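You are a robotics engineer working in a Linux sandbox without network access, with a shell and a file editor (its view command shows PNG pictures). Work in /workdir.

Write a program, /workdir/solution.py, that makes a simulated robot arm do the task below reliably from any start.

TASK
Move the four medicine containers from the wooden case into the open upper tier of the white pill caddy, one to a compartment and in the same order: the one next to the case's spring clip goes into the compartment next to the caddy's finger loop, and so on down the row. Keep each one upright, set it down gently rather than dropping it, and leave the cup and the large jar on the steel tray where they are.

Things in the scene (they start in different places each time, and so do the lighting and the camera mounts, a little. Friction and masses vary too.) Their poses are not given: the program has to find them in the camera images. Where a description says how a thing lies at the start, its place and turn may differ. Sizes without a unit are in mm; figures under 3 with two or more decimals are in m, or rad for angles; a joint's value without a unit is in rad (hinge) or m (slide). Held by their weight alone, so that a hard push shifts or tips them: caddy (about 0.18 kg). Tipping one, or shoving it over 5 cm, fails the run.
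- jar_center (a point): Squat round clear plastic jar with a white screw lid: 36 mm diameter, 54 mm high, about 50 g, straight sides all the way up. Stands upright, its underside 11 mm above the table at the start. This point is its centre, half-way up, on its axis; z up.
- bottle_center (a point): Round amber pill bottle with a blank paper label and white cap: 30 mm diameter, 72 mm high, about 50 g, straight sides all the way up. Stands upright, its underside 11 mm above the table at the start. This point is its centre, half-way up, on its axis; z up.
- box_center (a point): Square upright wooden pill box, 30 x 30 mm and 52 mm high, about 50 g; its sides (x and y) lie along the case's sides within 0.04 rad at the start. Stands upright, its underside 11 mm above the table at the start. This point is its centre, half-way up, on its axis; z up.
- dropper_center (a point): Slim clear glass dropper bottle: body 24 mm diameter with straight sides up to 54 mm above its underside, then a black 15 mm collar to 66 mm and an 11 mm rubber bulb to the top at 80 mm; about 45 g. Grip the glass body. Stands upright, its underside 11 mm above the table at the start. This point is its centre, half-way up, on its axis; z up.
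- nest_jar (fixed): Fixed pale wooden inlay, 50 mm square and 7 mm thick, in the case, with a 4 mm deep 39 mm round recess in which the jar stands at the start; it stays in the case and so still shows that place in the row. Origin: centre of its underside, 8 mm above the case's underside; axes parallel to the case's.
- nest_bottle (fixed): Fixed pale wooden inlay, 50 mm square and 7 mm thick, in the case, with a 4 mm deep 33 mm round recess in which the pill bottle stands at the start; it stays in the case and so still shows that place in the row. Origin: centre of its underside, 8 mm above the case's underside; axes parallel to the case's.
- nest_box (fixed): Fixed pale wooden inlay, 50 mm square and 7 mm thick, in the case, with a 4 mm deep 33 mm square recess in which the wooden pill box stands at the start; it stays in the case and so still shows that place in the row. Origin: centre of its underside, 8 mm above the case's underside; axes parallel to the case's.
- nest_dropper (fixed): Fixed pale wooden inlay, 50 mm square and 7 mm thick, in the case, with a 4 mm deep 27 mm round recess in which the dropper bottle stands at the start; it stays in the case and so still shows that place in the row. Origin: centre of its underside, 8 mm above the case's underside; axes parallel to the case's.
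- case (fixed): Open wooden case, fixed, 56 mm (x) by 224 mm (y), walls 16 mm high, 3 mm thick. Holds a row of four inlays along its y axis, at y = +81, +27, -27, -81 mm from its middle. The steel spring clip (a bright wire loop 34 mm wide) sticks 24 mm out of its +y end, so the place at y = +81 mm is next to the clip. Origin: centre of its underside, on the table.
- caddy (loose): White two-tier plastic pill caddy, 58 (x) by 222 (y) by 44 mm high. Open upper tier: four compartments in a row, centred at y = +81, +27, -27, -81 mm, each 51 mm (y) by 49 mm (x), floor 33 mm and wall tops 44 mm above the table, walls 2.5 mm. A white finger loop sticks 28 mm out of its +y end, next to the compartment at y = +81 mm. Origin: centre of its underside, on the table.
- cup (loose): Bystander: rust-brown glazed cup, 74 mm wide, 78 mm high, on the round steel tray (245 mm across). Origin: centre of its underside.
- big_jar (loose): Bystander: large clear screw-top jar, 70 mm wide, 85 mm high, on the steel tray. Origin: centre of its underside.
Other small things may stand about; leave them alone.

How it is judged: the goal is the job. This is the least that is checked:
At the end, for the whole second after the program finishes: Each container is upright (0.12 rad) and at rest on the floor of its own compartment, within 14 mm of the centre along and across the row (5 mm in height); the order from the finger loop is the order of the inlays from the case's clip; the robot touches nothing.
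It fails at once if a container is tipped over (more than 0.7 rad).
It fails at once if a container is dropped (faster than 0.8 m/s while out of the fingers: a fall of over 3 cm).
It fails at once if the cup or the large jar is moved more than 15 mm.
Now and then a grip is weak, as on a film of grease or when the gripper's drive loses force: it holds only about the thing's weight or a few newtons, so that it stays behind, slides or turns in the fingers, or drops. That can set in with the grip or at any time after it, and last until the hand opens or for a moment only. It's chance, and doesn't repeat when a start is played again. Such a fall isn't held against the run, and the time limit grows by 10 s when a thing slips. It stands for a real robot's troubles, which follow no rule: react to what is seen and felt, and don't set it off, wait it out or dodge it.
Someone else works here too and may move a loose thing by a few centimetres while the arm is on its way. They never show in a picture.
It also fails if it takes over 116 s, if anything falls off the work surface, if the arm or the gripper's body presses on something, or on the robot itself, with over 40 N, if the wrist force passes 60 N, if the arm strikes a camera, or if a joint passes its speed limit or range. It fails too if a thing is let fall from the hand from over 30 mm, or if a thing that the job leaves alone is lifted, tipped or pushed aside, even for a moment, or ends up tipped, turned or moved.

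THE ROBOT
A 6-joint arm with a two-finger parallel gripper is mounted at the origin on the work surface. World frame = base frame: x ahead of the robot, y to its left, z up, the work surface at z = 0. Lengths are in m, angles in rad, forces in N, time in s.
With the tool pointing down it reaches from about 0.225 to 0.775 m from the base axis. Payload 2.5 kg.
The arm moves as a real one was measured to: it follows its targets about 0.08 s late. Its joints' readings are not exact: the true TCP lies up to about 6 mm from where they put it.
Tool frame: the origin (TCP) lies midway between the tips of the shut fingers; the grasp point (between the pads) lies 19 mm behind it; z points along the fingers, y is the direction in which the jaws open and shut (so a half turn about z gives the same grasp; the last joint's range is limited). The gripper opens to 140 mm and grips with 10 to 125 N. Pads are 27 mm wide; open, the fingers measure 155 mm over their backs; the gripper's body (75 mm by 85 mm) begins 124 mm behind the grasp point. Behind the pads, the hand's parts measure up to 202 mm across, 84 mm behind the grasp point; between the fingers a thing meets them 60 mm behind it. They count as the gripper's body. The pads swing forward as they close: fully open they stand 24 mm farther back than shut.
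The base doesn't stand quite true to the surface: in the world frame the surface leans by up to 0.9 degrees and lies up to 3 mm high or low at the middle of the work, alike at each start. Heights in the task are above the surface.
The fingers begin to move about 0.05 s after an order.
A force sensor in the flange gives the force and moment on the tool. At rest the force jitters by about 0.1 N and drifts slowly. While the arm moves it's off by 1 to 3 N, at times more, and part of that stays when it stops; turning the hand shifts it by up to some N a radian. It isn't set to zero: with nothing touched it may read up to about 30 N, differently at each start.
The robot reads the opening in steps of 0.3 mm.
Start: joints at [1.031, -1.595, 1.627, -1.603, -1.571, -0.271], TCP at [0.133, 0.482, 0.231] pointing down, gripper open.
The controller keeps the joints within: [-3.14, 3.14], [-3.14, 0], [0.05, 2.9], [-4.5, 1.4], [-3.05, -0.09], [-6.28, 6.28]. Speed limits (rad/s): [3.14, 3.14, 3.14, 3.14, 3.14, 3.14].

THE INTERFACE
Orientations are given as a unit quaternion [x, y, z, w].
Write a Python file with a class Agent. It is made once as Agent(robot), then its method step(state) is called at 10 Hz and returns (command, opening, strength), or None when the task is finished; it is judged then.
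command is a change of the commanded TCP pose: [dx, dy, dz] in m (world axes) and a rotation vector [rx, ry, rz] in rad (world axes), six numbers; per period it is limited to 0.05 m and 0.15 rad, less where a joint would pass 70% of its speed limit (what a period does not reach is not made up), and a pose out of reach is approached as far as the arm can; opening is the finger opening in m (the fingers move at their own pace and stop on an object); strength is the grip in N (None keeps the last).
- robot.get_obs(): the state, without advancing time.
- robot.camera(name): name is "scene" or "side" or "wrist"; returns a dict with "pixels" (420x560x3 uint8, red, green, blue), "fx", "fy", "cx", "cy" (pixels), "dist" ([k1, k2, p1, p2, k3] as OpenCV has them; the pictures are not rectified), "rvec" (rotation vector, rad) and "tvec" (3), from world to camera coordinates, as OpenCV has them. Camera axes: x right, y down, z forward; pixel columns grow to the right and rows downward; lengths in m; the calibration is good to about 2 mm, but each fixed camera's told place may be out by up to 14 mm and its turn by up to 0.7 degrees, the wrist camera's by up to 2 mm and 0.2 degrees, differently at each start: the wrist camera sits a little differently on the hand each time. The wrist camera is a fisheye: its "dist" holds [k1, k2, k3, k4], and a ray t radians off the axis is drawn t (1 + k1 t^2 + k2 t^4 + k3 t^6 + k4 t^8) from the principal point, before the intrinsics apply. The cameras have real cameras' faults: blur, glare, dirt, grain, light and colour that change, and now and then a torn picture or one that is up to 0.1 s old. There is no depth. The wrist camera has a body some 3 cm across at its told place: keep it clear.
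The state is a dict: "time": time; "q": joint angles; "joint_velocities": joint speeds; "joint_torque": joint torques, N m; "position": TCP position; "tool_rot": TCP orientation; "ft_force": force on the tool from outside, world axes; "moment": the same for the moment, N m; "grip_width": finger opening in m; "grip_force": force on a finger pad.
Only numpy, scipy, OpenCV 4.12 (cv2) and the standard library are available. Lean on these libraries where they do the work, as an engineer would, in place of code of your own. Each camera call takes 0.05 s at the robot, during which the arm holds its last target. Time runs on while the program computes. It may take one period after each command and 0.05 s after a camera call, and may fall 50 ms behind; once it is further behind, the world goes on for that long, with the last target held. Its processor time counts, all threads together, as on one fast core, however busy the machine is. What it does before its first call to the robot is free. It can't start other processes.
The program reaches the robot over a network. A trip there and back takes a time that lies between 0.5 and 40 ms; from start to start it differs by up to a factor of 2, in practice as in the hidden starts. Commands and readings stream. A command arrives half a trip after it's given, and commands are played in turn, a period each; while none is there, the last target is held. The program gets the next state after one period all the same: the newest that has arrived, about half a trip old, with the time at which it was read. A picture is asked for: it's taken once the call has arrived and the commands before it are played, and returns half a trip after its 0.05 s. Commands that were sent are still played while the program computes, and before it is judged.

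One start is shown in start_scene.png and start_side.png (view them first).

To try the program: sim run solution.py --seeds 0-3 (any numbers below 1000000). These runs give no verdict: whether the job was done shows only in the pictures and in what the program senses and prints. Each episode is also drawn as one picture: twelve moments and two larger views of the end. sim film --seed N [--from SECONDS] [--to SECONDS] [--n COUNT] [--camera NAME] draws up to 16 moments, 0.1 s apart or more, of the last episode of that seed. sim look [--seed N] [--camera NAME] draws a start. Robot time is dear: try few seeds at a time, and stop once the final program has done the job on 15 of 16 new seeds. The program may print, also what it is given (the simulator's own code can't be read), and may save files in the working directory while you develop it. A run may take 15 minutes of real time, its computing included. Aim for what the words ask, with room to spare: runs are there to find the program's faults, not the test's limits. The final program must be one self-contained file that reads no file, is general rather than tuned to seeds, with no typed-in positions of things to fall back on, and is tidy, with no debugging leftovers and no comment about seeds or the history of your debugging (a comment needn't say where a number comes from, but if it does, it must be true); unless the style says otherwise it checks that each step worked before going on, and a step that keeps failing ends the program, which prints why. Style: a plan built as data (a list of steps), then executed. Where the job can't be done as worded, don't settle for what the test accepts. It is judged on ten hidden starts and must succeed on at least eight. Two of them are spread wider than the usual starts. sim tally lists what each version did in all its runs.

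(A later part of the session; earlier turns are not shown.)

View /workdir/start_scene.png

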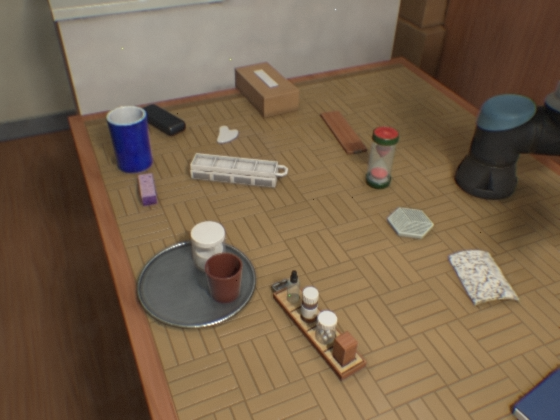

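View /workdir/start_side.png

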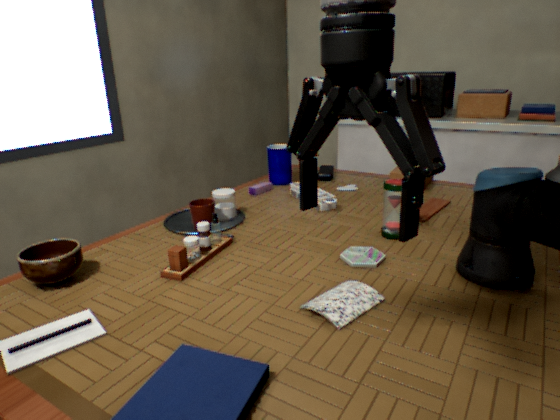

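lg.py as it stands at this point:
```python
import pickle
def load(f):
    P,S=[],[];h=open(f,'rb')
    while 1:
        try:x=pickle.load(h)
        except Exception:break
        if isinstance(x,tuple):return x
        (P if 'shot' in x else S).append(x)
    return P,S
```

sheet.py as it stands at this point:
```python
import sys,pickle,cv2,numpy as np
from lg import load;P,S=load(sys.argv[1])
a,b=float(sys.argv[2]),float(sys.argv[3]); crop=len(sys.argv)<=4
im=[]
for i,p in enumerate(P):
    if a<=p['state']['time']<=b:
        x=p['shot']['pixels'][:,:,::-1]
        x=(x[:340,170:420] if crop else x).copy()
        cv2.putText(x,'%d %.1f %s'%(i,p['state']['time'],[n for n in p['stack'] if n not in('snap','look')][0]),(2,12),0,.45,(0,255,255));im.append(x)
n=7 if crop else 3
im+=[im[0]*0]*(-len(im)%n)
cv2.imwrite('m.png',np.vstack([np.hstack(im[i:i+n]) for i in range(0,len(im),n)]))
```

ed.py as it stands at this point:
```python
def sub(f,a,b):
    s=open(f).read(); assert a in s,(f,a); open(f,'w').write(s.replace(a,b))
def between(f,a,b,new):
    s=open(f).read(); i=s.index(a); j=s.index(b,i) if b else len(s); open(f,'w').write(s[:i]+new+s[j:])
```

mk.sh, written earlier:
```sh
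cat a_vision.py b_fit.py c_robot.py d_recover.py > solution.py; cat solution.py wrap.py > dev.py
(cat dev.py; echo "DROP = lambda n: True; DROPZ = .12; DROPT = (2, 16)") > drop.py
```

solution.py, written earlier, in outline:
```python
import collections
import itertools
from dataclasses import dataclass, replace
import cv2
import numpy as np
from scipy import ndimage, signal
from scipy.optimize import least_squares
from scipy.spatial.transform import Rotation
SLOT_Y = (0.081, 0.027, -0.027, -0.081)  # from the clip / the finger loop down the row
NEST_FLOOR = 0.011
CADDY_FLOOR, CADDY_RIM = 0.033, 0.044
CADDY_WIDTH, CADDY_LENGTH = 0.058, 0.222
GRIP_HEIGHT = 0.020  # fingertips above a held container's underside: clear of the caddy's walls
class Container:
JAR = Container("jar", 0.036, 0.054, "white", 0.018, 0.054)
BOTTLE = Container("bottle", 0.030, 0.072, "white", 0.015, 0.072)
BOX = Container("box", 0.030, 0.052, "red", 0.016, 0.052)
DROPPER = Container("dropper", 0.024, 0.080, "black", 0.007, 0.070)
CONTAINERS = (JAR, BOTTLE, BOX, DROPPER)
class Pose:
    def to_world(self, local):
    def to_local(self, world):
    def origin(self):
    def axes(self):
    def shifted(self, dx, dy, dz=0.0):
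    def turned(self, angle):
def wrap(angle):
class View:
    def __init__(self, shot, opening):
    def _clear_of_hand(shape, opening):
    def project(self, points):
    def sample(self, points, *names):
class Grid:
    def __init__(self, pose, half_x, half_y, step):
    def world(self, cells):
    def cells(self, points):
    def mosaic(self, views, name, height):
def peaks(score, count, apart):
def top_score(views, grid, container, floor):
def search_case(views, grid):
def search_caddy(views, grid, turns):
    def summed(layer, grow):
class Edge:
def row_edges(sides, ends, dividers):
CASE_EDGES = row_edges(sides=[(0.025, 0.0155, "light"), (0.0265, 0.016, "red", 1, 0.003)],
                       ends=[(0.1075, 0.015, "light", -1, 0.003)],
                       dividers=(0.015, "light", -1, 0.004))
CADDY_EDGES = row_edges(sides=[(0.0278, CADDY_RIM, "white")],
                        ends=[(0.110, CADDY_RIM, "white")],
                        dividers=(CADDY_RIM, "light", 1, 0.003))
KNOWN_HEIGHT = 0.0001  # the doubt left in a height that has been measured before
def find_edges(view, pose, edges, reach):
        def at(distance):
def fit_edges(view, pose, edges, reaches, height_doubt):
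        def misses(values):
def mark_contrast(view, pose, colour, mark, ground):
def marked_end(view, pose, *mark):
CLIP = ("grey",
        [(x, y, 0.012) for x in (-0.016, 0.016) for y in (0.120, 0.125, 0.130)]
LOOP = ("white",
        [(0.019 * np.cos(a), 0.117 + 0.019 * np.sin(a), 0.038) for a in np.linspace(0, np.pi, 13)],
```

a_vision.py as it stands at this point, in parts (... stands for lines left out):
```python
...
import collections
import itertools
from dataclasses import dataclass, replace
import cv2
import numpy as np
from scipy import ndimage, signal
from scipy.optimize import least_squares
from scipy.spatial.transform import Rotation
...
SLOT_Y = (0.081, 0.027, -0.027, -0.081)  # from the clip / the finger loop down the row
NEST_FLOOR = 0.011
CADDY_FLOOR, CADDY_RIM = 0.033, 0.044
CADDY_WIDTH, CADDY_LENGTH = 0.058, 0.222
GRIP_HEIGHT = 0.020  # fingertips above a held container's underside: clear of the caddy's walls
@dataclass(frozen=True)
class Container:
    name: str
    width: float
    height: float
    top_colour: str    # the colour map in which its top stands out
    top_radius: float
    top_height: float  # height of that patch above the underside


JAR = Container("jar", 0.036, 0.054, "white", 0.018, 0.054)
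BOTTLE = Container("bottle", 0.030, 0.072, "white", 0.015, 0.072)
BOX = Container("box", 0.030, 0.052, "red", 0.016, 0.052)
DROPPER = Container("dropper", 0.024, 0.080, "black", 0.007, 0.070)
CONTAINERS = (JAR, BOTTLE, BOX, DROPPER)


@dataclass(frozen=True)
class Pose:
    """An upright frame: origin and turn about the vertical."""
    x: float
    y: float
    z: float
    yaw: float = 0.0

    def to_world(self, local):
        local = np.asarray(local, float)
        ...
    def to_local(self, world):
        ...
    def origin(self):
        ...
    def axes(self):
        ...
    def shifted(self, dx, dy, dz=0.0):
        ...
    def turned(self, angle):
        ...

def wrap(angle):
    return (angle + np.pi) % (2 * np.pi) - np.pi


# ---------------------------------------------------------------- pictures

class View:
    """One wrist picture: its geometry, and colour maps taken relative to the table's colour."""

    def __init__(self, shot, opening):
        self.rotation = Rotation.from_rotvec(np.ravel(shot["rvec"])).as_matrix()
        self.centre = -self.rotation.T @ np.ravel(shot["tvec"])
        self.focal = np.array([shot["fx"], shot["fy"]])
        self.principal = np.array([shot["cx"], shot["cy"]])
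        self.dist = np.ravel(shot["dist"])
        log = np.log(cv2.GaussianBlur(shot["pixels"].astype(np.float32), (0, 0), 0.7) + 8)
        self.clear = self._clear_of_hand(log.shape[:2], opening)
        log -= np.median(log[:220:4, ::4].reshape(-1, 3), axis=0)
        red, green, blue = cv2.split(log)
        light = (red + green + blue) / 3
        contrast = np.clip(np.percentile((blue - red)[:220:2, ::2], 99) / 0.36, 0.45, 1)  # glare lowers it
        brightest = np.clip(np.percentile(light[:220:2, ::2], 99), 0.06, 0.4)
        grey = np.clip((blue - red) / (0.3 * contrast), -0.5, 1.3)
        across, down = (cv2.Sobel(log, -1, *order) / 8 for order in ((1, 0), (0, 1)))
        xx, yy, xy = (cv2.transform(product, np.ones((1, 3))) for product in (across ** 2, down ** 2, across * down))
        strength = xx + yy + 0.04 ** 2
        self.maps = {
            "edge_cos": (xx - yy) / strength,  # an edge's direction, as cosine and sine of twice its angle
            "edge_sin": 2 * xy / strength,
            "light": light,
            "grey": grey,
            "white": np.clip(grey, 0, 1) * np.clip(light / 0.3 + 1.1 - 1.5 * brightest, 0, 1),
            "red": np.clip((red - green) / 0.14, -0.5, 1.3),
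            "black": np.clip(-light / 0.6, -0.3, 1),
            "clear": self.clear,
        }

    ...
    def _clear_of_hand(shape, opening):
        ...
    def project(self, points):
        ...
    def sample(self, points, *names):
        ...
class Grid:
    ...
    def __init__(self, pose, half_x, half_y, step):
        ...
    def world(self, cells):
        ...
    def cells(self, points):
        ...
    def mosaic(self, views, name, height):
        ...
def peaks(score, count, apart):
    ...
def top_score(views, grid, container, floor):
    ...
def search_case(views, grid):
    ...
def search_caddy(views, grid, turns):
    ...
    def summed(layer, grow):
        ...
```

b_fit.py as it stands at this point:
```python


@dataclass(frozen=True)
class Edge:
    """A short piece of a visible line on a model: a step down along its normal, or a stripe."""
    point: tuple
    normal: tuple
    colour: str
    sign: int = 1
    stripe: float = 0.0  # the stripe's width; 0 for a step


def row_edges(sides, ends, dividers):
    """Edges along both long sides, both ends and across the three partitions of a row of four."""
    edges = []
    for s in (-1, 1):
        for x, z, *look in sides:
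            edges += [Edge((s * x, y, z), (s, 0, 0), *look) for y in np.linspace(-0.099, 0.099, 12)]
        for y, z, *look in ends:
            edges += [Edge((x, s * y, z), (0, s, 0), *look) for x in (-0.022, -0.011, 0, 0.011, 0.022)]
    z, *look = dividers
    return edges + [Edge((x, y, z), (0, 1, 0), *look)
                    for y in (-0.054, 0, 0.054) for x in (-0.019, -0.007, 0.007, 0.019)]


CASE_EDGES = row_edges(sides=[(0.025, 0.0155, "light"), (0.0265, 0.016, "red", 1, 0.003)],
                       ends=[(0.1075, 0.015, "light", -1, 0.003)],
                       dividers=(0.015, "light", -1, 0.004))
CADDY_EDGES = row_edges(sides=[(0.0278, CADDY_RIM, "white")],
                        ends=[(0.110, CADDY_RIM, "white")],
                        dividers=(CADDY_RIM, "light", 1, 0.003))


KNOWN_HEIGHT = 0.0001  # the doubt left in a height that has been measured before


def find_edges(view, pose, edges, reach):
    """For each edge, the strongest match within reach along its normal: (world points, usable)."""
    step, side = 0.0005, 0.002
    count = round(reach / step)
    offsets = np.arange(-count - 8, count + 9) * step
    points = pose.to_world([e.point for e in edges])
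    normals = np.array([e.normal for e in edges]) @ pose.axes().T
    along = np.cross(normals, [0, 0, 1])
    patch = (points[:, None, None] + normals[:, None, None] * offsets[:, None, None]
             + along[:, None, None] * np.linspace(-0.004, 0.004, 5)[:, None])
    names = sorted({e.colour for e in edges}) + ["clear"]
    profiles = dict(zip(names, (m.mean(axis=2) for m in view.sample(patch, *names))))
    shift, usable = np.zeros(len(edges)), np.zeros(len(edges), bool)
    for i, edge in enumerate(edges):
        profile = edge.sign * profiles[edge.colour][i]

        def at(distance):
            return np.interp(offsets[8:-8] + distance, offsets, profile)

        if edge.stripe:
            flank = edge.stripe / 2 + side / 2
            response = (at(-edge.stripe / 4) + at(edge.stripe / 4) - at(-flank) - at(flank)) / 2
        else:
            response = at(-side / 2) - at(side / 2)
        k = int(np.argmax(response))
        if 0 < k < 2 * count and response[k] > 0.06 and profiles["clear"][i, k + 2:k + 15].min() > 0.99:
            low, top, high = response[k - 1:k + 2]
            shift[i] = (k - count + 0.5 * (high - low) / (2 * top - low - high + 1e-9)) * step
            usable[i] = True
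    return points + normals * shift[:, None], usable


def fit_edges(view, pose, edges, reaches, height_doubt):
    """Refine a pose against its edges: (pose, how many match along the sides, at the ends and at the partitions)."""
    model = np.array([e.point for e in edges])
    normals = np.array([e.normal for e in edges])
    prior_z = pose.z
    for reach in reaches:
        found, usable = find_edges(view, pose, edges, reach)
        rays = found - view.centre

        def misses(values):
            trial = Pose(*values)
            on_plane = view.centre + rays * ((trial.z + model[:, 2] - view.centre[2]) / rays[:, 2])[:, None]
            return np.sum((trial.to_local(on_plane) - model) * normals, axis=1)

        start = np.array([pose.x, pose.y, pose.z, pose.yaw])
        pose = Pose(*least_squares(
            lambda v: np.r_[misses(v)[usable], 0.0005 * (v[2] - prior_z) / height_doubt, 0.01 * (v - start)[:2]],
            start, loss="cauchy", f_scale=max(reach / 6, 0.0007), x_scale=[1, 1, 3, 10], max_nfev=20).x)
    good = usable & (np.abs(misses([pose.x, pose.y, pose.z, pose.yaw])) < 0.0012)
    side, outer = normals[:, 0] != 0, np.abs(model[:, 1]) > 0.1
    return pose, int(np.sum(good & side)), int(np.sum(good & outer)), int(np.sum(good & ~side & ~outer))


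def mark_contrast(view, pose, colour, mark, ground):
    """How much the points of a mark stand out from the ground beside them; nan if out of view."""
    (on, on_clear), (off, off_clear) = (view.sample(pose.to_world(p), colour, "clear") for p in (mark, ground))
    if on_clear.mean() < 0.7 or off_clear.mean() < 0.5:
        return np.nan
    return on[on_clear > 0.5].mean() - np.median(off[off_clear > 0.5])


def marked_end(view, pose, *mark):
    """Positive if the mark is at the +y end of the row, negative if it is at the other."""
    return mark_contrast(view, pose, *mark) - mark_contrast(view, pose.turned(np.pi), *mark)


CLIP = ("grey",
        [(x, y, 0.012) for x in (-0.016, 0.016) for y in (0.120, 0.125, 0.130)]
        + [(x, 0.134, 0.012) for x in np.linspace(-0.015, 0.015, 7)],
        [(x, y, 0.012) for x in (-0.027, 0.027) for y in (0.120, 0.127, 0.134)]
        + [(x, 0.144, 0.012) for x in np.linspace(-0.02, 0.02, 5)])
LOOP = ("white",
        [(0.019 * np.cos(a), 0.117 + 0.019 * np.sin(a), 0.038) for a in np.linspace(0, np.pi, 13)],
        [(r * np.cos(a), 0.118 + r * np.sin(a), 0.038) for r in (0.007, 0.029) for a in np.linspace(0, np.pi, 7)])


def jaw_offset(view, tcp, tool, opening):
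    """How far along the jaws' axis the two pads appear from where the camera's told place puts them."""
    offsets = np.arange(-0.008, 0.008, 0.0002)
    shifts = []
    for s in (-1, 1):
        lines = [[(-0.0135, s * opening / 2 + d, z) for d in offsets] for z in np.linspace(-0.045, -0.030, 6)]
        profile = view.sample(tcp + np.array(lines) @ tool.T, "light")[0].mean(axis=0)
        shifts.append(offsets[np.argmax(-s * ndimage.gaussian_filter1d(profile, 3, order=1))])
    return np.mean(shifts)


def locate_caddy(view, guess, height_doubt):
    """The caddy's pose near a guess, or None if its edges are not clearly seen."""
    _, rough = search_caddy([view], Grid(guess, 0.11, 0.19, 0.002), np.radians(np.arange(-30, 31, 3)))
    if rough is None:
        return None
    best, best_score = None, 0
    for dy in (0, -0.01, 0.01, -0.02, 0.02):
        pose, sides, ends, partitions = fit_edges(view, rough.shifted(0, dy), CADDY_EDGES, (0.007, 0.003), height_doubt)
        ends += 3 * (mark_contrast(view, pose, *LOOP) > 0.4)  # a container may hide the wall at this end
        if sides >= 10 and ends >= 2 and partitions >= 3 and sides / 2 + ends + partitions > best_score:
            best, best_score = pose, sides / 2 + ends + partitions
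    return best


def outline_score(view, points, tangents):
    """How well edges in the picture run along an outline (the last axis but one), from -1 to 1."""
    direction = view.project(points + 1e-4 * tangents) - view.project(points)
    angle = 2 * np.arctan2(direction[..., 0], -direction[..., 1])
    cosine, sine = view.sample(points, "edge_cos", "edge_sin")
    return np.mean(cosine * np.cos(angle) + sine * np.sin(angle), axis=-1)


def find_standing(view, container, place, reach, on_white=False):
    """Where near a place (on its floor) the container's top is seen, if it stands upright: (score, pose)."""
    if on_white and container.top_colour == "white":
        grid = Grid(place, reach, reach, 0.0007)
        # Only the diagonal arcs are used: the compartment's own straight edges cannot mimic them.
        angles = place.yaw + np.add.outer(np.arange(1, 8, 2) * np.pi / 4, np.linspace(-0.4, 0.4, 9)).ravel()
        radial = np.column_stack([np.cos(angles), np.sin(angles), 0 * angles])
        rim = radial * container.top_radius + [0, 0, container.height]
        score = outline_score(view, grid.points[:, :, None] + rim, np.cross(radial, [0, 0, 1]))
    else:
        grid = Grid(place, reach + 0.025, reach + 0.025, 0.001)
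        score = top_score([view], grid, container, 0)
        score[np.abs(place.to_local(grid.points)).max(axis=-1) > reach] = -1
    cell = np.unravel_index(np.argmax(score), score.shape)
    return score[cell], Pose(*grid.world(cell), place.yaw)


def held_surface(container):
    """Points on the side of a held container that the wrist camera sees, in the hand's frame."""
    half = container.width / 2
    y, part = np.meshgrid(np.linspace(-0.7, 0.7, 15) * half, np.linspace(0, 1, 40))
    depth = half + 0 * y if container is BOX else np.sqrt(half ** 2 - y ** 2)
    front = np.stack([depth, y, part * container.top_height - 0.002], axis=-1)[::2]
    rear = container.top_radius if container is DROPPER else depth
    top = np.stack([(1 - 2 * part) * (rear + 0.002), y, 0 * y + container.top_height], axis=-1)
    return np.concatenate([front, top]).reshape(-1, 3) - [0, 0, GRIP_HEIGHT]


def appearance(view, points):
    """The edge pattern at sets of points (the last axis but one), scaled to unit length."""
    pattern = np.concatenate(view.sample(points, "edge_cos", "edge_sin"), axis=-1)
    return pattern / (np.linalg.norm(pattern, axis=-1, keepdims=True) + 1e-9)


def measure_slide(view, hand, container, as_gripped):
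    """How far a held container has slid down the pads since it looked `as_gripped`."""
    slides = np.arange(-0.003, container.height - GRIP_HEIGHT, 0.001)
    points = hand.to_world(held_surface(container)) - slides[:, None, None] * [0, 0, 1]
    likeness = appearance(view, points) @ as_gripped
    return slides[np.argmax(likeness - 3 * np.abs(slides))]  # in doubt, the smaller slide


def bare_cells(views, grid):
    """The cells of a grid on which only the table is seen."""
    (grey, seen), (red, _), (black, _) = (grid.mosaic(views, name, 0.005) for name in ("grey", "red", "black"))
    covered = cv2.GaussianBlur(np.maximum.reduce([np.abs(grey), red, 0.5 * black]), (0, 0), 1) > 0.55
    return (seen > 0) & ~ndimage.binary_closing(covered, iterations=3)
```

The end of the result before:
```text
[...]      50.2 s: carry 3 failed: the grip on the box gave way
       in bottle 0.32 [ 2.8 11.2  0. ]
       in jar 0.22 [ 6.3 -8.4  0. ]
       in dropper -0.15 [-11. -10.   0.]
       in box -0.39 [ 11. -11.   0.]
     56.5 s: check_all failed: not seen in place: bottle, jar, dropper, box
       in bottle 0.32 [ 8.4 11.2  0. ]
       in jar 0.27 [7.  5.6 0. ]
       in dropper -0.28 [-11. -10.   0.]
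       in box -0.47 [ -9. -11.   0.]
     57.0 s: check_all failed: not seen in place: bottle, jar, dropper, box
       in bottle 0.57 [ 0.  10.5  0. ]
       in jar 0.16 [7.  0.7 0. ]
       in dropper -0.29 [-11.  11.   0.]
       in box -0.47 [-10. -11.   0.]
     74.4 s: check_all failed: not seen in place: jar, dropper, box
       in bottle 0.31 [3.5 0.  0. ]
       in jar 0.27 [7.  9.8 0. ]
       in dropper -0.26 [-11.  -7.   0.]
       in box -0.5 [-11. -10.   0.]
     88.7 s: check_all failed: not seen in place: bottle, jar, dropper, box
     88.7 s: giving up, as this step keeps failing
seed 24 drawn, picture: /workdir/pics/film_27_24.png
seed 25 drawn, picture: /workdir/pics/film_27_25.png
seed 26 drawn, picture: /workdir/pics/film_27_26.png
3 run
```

```bash
cd /workdir; cat > t7.py <<'E'
from lg import load
import cv2,numpy as np,sys
im=[]
for f in ('216582_13222','216583_13223','216583_13226'):
    P,S=load('log/%s.pkl'%f)
    im.append(np.vstack([p['shot']['pixels'][:,:,::-1] for p in P if p['stack'][2]=='find'][:4]))
cv2.imwrite('m.png',np.hstack(im))
E
python3 t7.py; python3 sheet.py log/216582_13222.pkl 7 13 x; cp m.png m2.png; python3 t7.py
```

View /workdir/m.png

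View /workdir/m2.png

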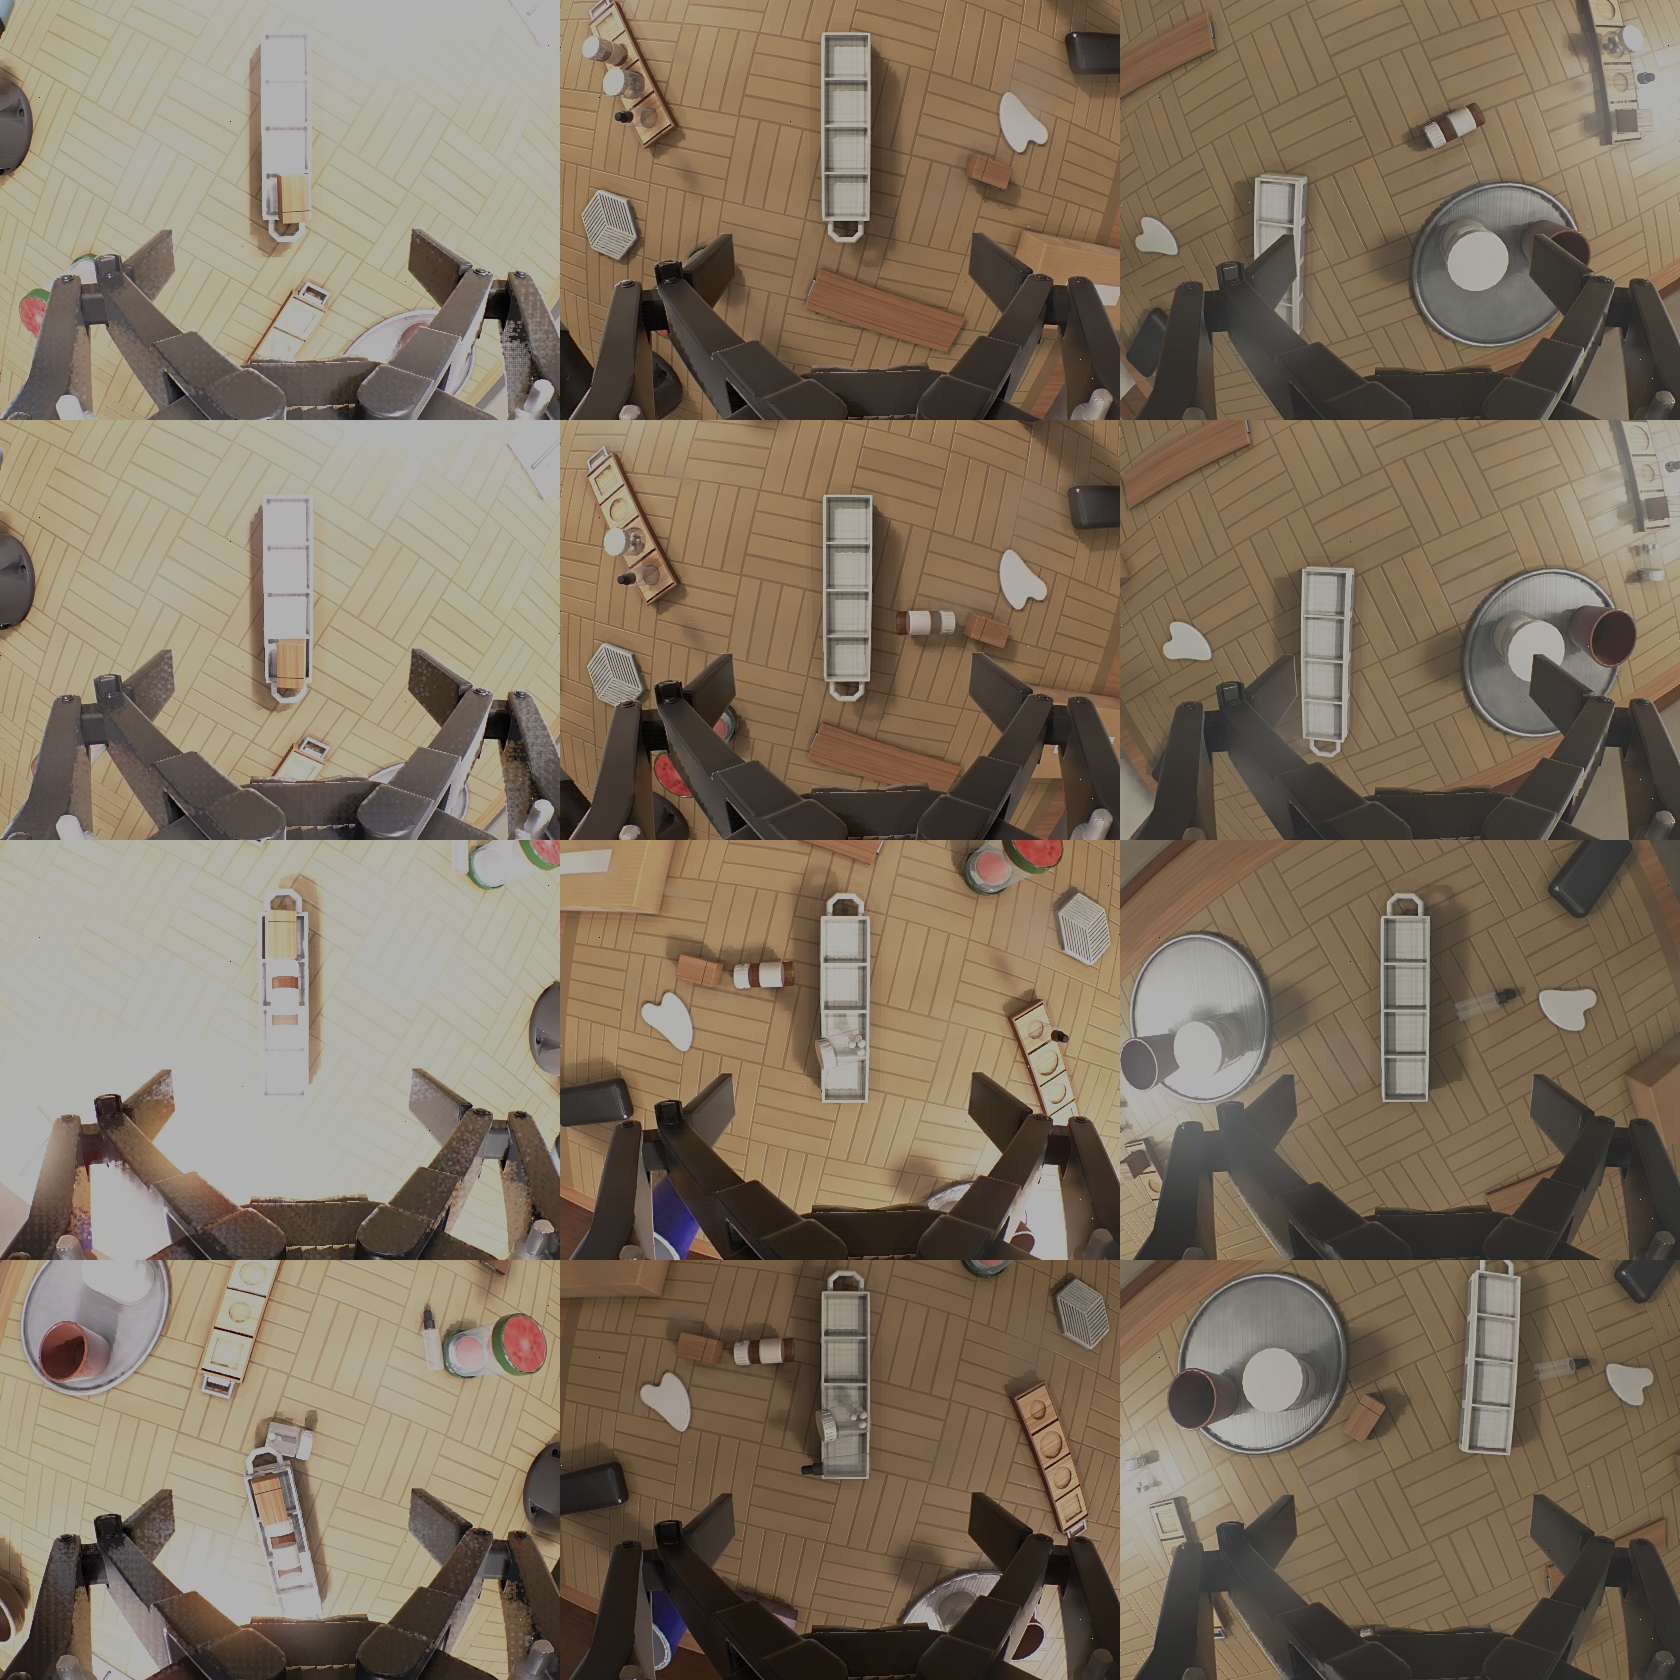

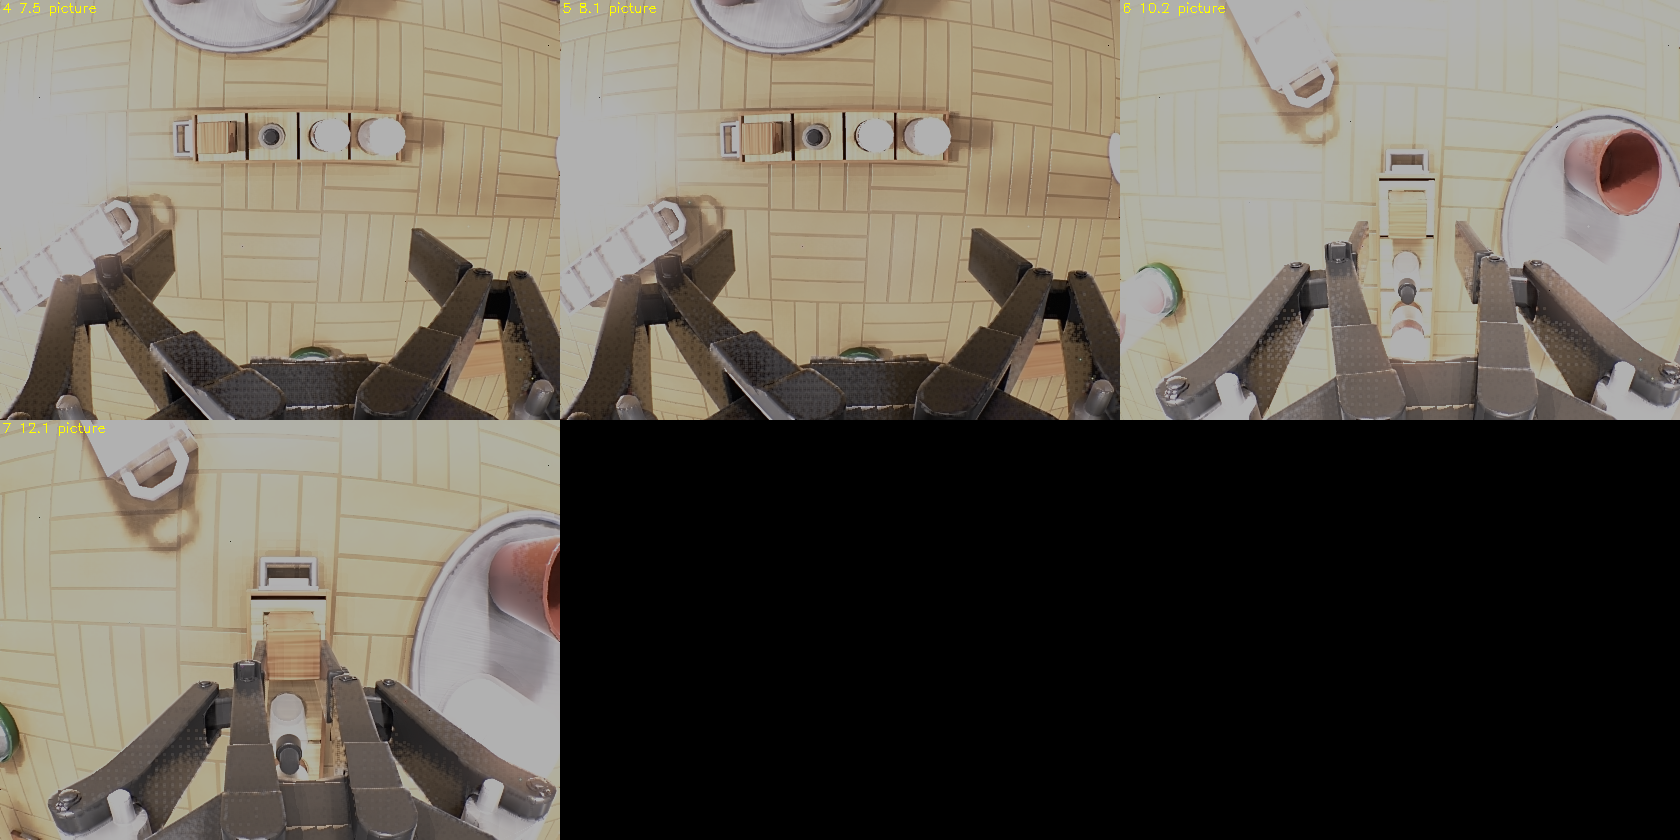

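```bash
cd /workdir; cat > t8.py <<'E'
from lg import load
from solution import *
F={f:[p for p in load('log/%s.pkl'%f)[0] if p['stack'][2]=='find'][:4] for f in ('216582_13222','216583_13223','216583_13226')}
a,b,c=F.values()
im=[]
for p,u,v,z,ang in((b[1],366,202,.02,0),(b[1],426,208,.02,0),(c[0],333,126,.02,0),(c[2],366,163,.017,0),(c[3],245,157,.02,0),(a[3],290,178,.023,0),(b[2],283,210,.06,0),(a[2],285,155,.06,0),(a[3],431,80,.017,0),(b[3],275,200,.06,0),(a[0],293,200,.06,0),(b[2],140,130,.02,0)):
    V=View(p['shot'],.14);r=least_squares(lambda x:V.project(np.r_[x,z])-[u,v],V.centre[:2]).x
    T=Rotation.from_quat(p['state']['tool_rot']).as_matrix()
    g=Grid(Pose(*r,z,np.arctan2(T[1,0],T[0,0])+np.pi),.05,.05,.00025)
    x=cv2.remap(p['shot']['pixels'][:,:,::-1].copy(),V.project(g.points).astype('f4'),None,cv2.INTER_CUBIC)
    for y in range(0,401,40): cv2.line(x,(y,0),(y,8),(0,255,0));cv2.line(x,(0,y),(8,y),(0,255,0))
    im.append(x)
cv2.imwrite('m.png',np.vstack([np.hstack(im[i:i+4]) for i in(0,4,8)]))
E
python3 t8.py
```

View /workdir/m.png

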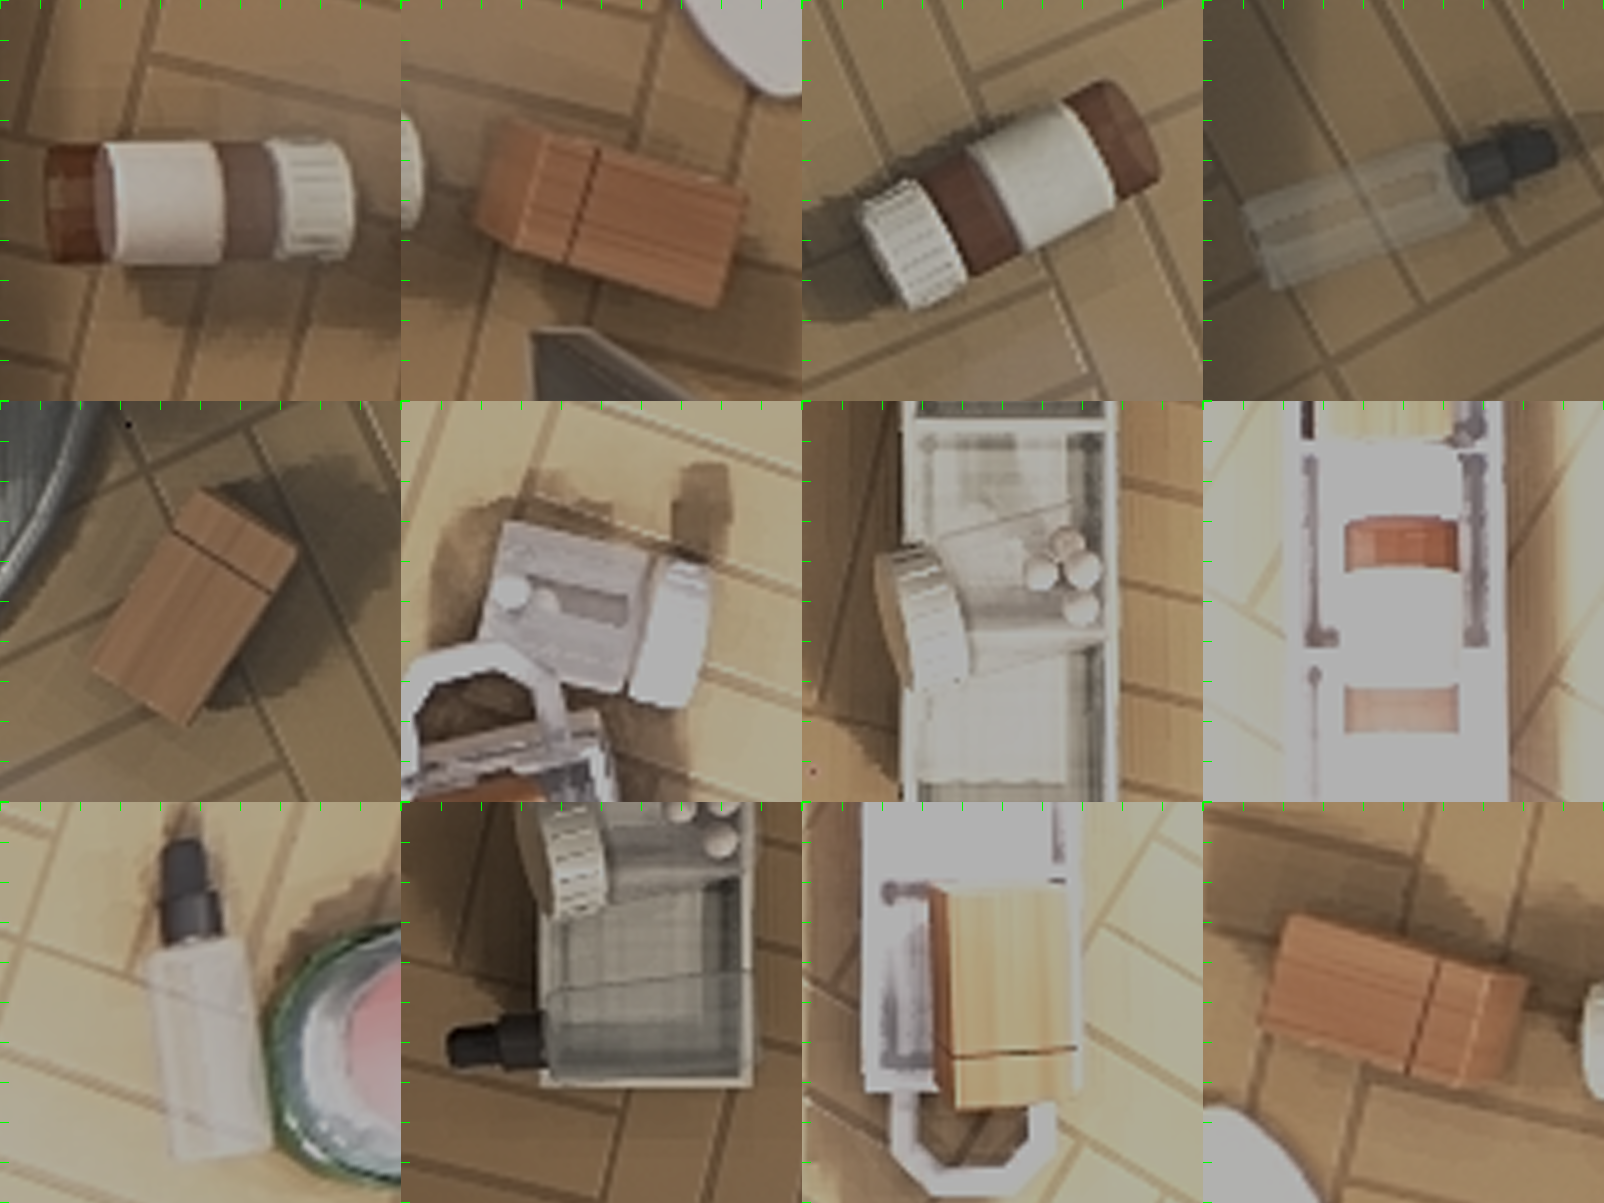

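```bash
cd /workdir; python3 - <<'E'
from ed import *
between('a_vision.py','    top_height: float','CONTAINERS =','''    top_height: float  # height of that patch above the underside
    bands: tuple       # its side from the underside up: (from, to, width, colour map)


JAR = Container("jar", 0.036, 0.054, "white", 0.018, 0.054,
                ((0, 0.042, 0.035, "grey"), (0.042, 0.054, 0.036, "white")))
BOTTLE = Container("bottle", 0.030, 0.072, "white", 0.015, 0.072,
                   ((0, 0.012, 0.030, "red"), (0.012, 0.042, 0.030, "white"),
                    (0.042, 0.057, 0.030, "red"), (0.057, 0.072, 0.030, "white")))
BOX = Container("box", 0.030, 0.052, "red", 0.016, 0.052,
                ((0, 0.040, 0.030, "red"), (0.040, 0.052, 0.030, "red")))
DROPPER = Container("dropper", 0.024, 0.080, "black", 0.007, 0.070,
                    ((0, 0.054, 0.024, "grey"), (0.054, 0.066, 0.015, "black"), (0.066, 0.080, 0.011, "black")))
''')
between('a_vision.py','        across, down = (cv2.Sobel','            "light": light','''        edge_cos, edge_sin, strength = edge_directions(log)
        self.maps = {
            "edge_cos": edge_cos / (strength + 0.04 ** 2),
            "edge_sin": edge_sin / (strength + 0.04 ** 2),
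''')
sub('a_vision.py','class View:','''def edge_directions(layers):
    """Edges in a stack of layers: cosine and sine of twice their angle, scaled by their strength, and that strength."""
    across, down = (cv2.Sobel(layers, -1, *order).reshape(*layers.shape[:2], -1) / 8 for order in ((1, 0), (0, 1)))
    xx, yy, xy = (np.einsum("ijk,ijk->ij", a, b) for a, b in ((across, across), (down, down), (across, down)))
    return xx - yy, 2 * xy, xx + yy


class View:''')
between('b_fit.py','def bare_cells',None,'''def covered_cells(views, grid):
    """The cells of a grid on which anything but the bare table is seen, or that are out of view."""
    (grey, seen), (red, _), (black, _) = (grid.mosaic(views, name, 0.005) for name in ("grey", "red", "black"))
    covered = cv2.GaussianBlur(np.maximum.reduce([np.abs(grey), red, 0.5 * black]), (0, 0), 1) > 0.55
    return (seen == 0) | ndimage.binary_fill_holes(ndimage.binary_closing(covered, iterations=2))


def within_row(row, points, margin):
    """Which points lie over the case or the caddy, clip or loop included."""
    local = np.abs(row.to_local(points))
    return (local[..., 0] < CADDY_WIDTH / 2 + margin) & (local[..., 1] < CADDY_LENGTH / 2 + 2 * margin)


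def plan_view(container, lying, heading, step):
    """A container as seen from above: (colour map, mask) for each of its patches."""
    size = int((container.height / 2 + 0.010) / step)
    x, y = np.mgrid[-size:size + 1, -size:size + 1] * step
    along, across = x * np.cos(heading) + y * np.sin(heading), y * np.cos(heading) - x * np.sin(heading)
    if lying:
        along = along + container.height / 2
        depths = [(colour, np.minimum.reduce([along - low, high - along, width / 2 - np.abs(across)]))
                  for low, high, width, colour in container.bands]
    elif container is BOX:
        depths = [("red", container.width / 2 - np.maximum(np.abs(along), np.abs(across)))]
    else:
        depths = [(container.top_colour, container.top_radius - np.hypot(x, y))]
    return [(colour, np.clip(depth / step + 0.5, 0, 1).astype(np.float32)) for colour, depth in depths]


def search_container(views, grid, container, lying, allowed, turn_step):
    """Best match for a loose container on the grid's plane: (score, pose of its middle with x towards its top)."""
    height = (0.9 if container is BOX else 0.6) * container.width if lying else container.top_height
    maps = {name: grid.mosaic(views, name, height)[0] for name in ("light", "grey", "white", "red", "black")}
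    layers = cv2.GaussianBlur(np.dstack([maps["light"], 0.3 * maps["grey"], 0.15 * maps["red"]]), (0, 0), 0.6)
    *directions, strength = edge_directions(layers)
    directions = [d / (strength + (30 * grid.step) ** 2) for d in directions]
    ring = cv2.getStructuringElement(cv2.MORPH_ELLIPSE, (2 * round(0.005 / grid.step) + 1,) * 2)
    best = (0.0, None)
    for heading in np.arange(0, 2 * np.pi if lying else np.pi / 2 if container is BOX else turn_step, turn_step):
        patches = plan_view(container, lying, heading, grid.step)
        *kernels, weight = edge_directions(np.dstack([mask for _, mask in patches]))
        outline = sum(cv2.filter2D(d, -1, k / weight.sum()) for d, k in zip(directions, kernels))
        colours = {colour for colour, _ in patches}
        contrast = 0
        for colour in colours:
            inside = sum(mask for c, mask in patches if c == colour)
            around = np.clip(cv2.dilate(inside, ring) - inside, 0, 1)
            if colour == "grey":  # clear walls: compare them with the ground only
                around *= 1 - sum(mask for _, mask in patches)
            contrast += np.minimum(cv2.filter2D(maps[colour], -1, inside / inside.sum() - around / around.sum()), 0.7)
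        score = np.where(allowed, outline + contrast / len(colours), 0)
        cell = np.unravel_index(np.argmax(score), score.shape)
        if score[cell] > best[0]:
            best = (float(score[cell]), Pose(*grid.world(cell), grid.pose.yaw + heading))
    return best
''')
E
sh mk.sh; cat > t9.py <<'E'
from lg import load
from solution import *
import time
LL={f:load('log/%s.pkl'%f)[0] for f in ('216582_13222','216583_13223','216583_13226')}
F={f:[p for p in LL[f] if p['stack'][2]=='find'][:4] for f in LL}
a,b,c=F.values();im=[]
for p,u,v,z,C in((b[1],366,202,.0,BOTTLE),(b[1],426,208,.0,BOX),(c[0],333,126,.0,BOTTLE),(c[2],366,163,.0,DROPPER),(c[3],245,157,.0,BOX),(a[3],290,178,.0,JAR),(b[2],283,210,.04,JAR),(a[2],285,155,.04,BOTTLE),(a[3],431,80,.0,DROPPER),(b[3],275,200,.04,DROPPER),(a[0],293,200,.04,BOX),(b[2],140,130,.0,BOX)):
    V=View(p['shot'],.14);r=least_squares(lambda x:V.project(np.r_[x,z+.02])-[u,v],V.centre[:2]).x
    g=Grid(Pose(*r,z+.005),.08,.08,.001);t=time.time()
    s,q=search_container([V],g,C,True,np.abs(g.pose.to_local(g.points)).max(-1)<.03,np.radians(6));t=time.time()-t
    s2,q2=search_container([V],g,C,False,np.abs(g.pose.to_local(g.points)).max(-1)<.03,np.radians(6))
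    print(C.name,round(s,2),'standing',round(s2,2),round(t,2))
    x=p['shot']['pixels'][:,:,::-1].copy();x=cv2.resize(x,None,fx=3,fy=3)
    for lo,hi,w,_ in C.bands:
        cv2.polylines(x,[np.int32(3*V.project(q.to_world([[h-C.height/2,k*w/2,.7*C.width] for h,k in((lo,1),(hi,1),(hi,-1),(lo,-1))]))+1)],True,(0,255,0))
    im.append(x[3*v-150:3*v+150,3*u-150:3*u+150])
cv2.imwrite('m.png',np.vstack([np.hstack(im[i:i+4]) for i in(0,4,8)]))
im=[]
for f,P in LL.items():
    V=[View(p['shot'],.14) for p in P[:3]];cov=covered_cells(V,TABLE)
    allowed=~cov|within_row(Pose(**P[3]['caddy']),TABLE.points,.03)|within_row(Pose(**P[3]['case']),TABLE.points,.03)
    i=[i for i,p in enumerate(P) if p['stack'][2]=='find'][3];V2=[View(p['shot'],.14) for p in P[i+1:i+4]]
    x=np.uint8(np.clip(TABLE.mosaic(V2,'light',.02)[0]*150+128,0,255));x=np.dstack([x,x,np.where(allowed,x,255)]).astype('u1');x=cv2.resize(x,None,fx=2,fy=2)
    g=Grid(TABLE.pose,.3,.52,.002);al=cv2.resize(allowed.astype('u1'),g.points.shape[1::-1])>0
    for C in CONTAINERS:
      for ly in(True,False):
        t=time.time();s,q=search_container(V2,g,C,ly,al,np.radians(15));print(f,C.name,ly,round(s,2),round(time.time()-t,2))
        cv2.putText(x,'.'+(C.name if ly else C.name.upper())+'%.2f'%s,tuple(np.int32(TABLE.cells(q.origin())[::-1]*2).tolist()),0,.4,(0,255,0) if ly else (255,0,0))
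    im.append(x)
cv2.imwrite('m2.png',np.vstack(im))
E
python3 t9.py
```

View /workdir/m.png

View /workdir/m2.png

```text
bottle 1.25 standing 1.39 2.97
box 0.93 standing 0.82 2.0
bottle 1.42 standing 1.31 3.76
dropper 0.99 standing 0.95 3.25
box 1.13 standing 0.93 2.29
jar 1.35 standing 0.84 2.91
jar 0.79 standing 0.71 2.68
bottle 1.06 standing 0.57 2.97
dropper 1.2 standing 0.91 3.5
dropper 1.12 standing 0.93 4.38
box 0.74 standing 0.77 2.58
box 0.94 standing 0.81 2.68
216582_13222 jar True 0.89 4.97
216582_13222 jar False 0.83 0.44
216582_13222 bottle True 1.13 7.61
216582_13222 bottle False 0.87 0.78
216582_13222 box True 1.09 5.01
216582_13222 box False 1.04 1.24
216582_13222 dropper True 0.77 6.22
216582_13222 dropper False 1.22 0.53
216583_13223 jar True 0.92 5.96
216583_13223 jar False 1.11 0.65
216583_13223 bottle True 1.12 7.02
216583_13223 bottle False 1.4 0.66
216583_13223 box True 0.73 4.91
216583_13223 box False 0.7 1.67
216583_13223 dropper True 0.89 7.29
216583_13223 dropper False 1.05 0.52
216583_13226 jar True 0.99 6.04
216583_13226 jar False 0.94 0.45
216583_13226 bottle True 1.33 5.68
216583_13226 bottle False 1.15 0.46
216583_13226 box True 0.75 3.92
216583_13226 box False 0.87 1.14
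216583_13226 dropper True 0.79 5.47
216583_13226 dropper False 1.07 0.45
```

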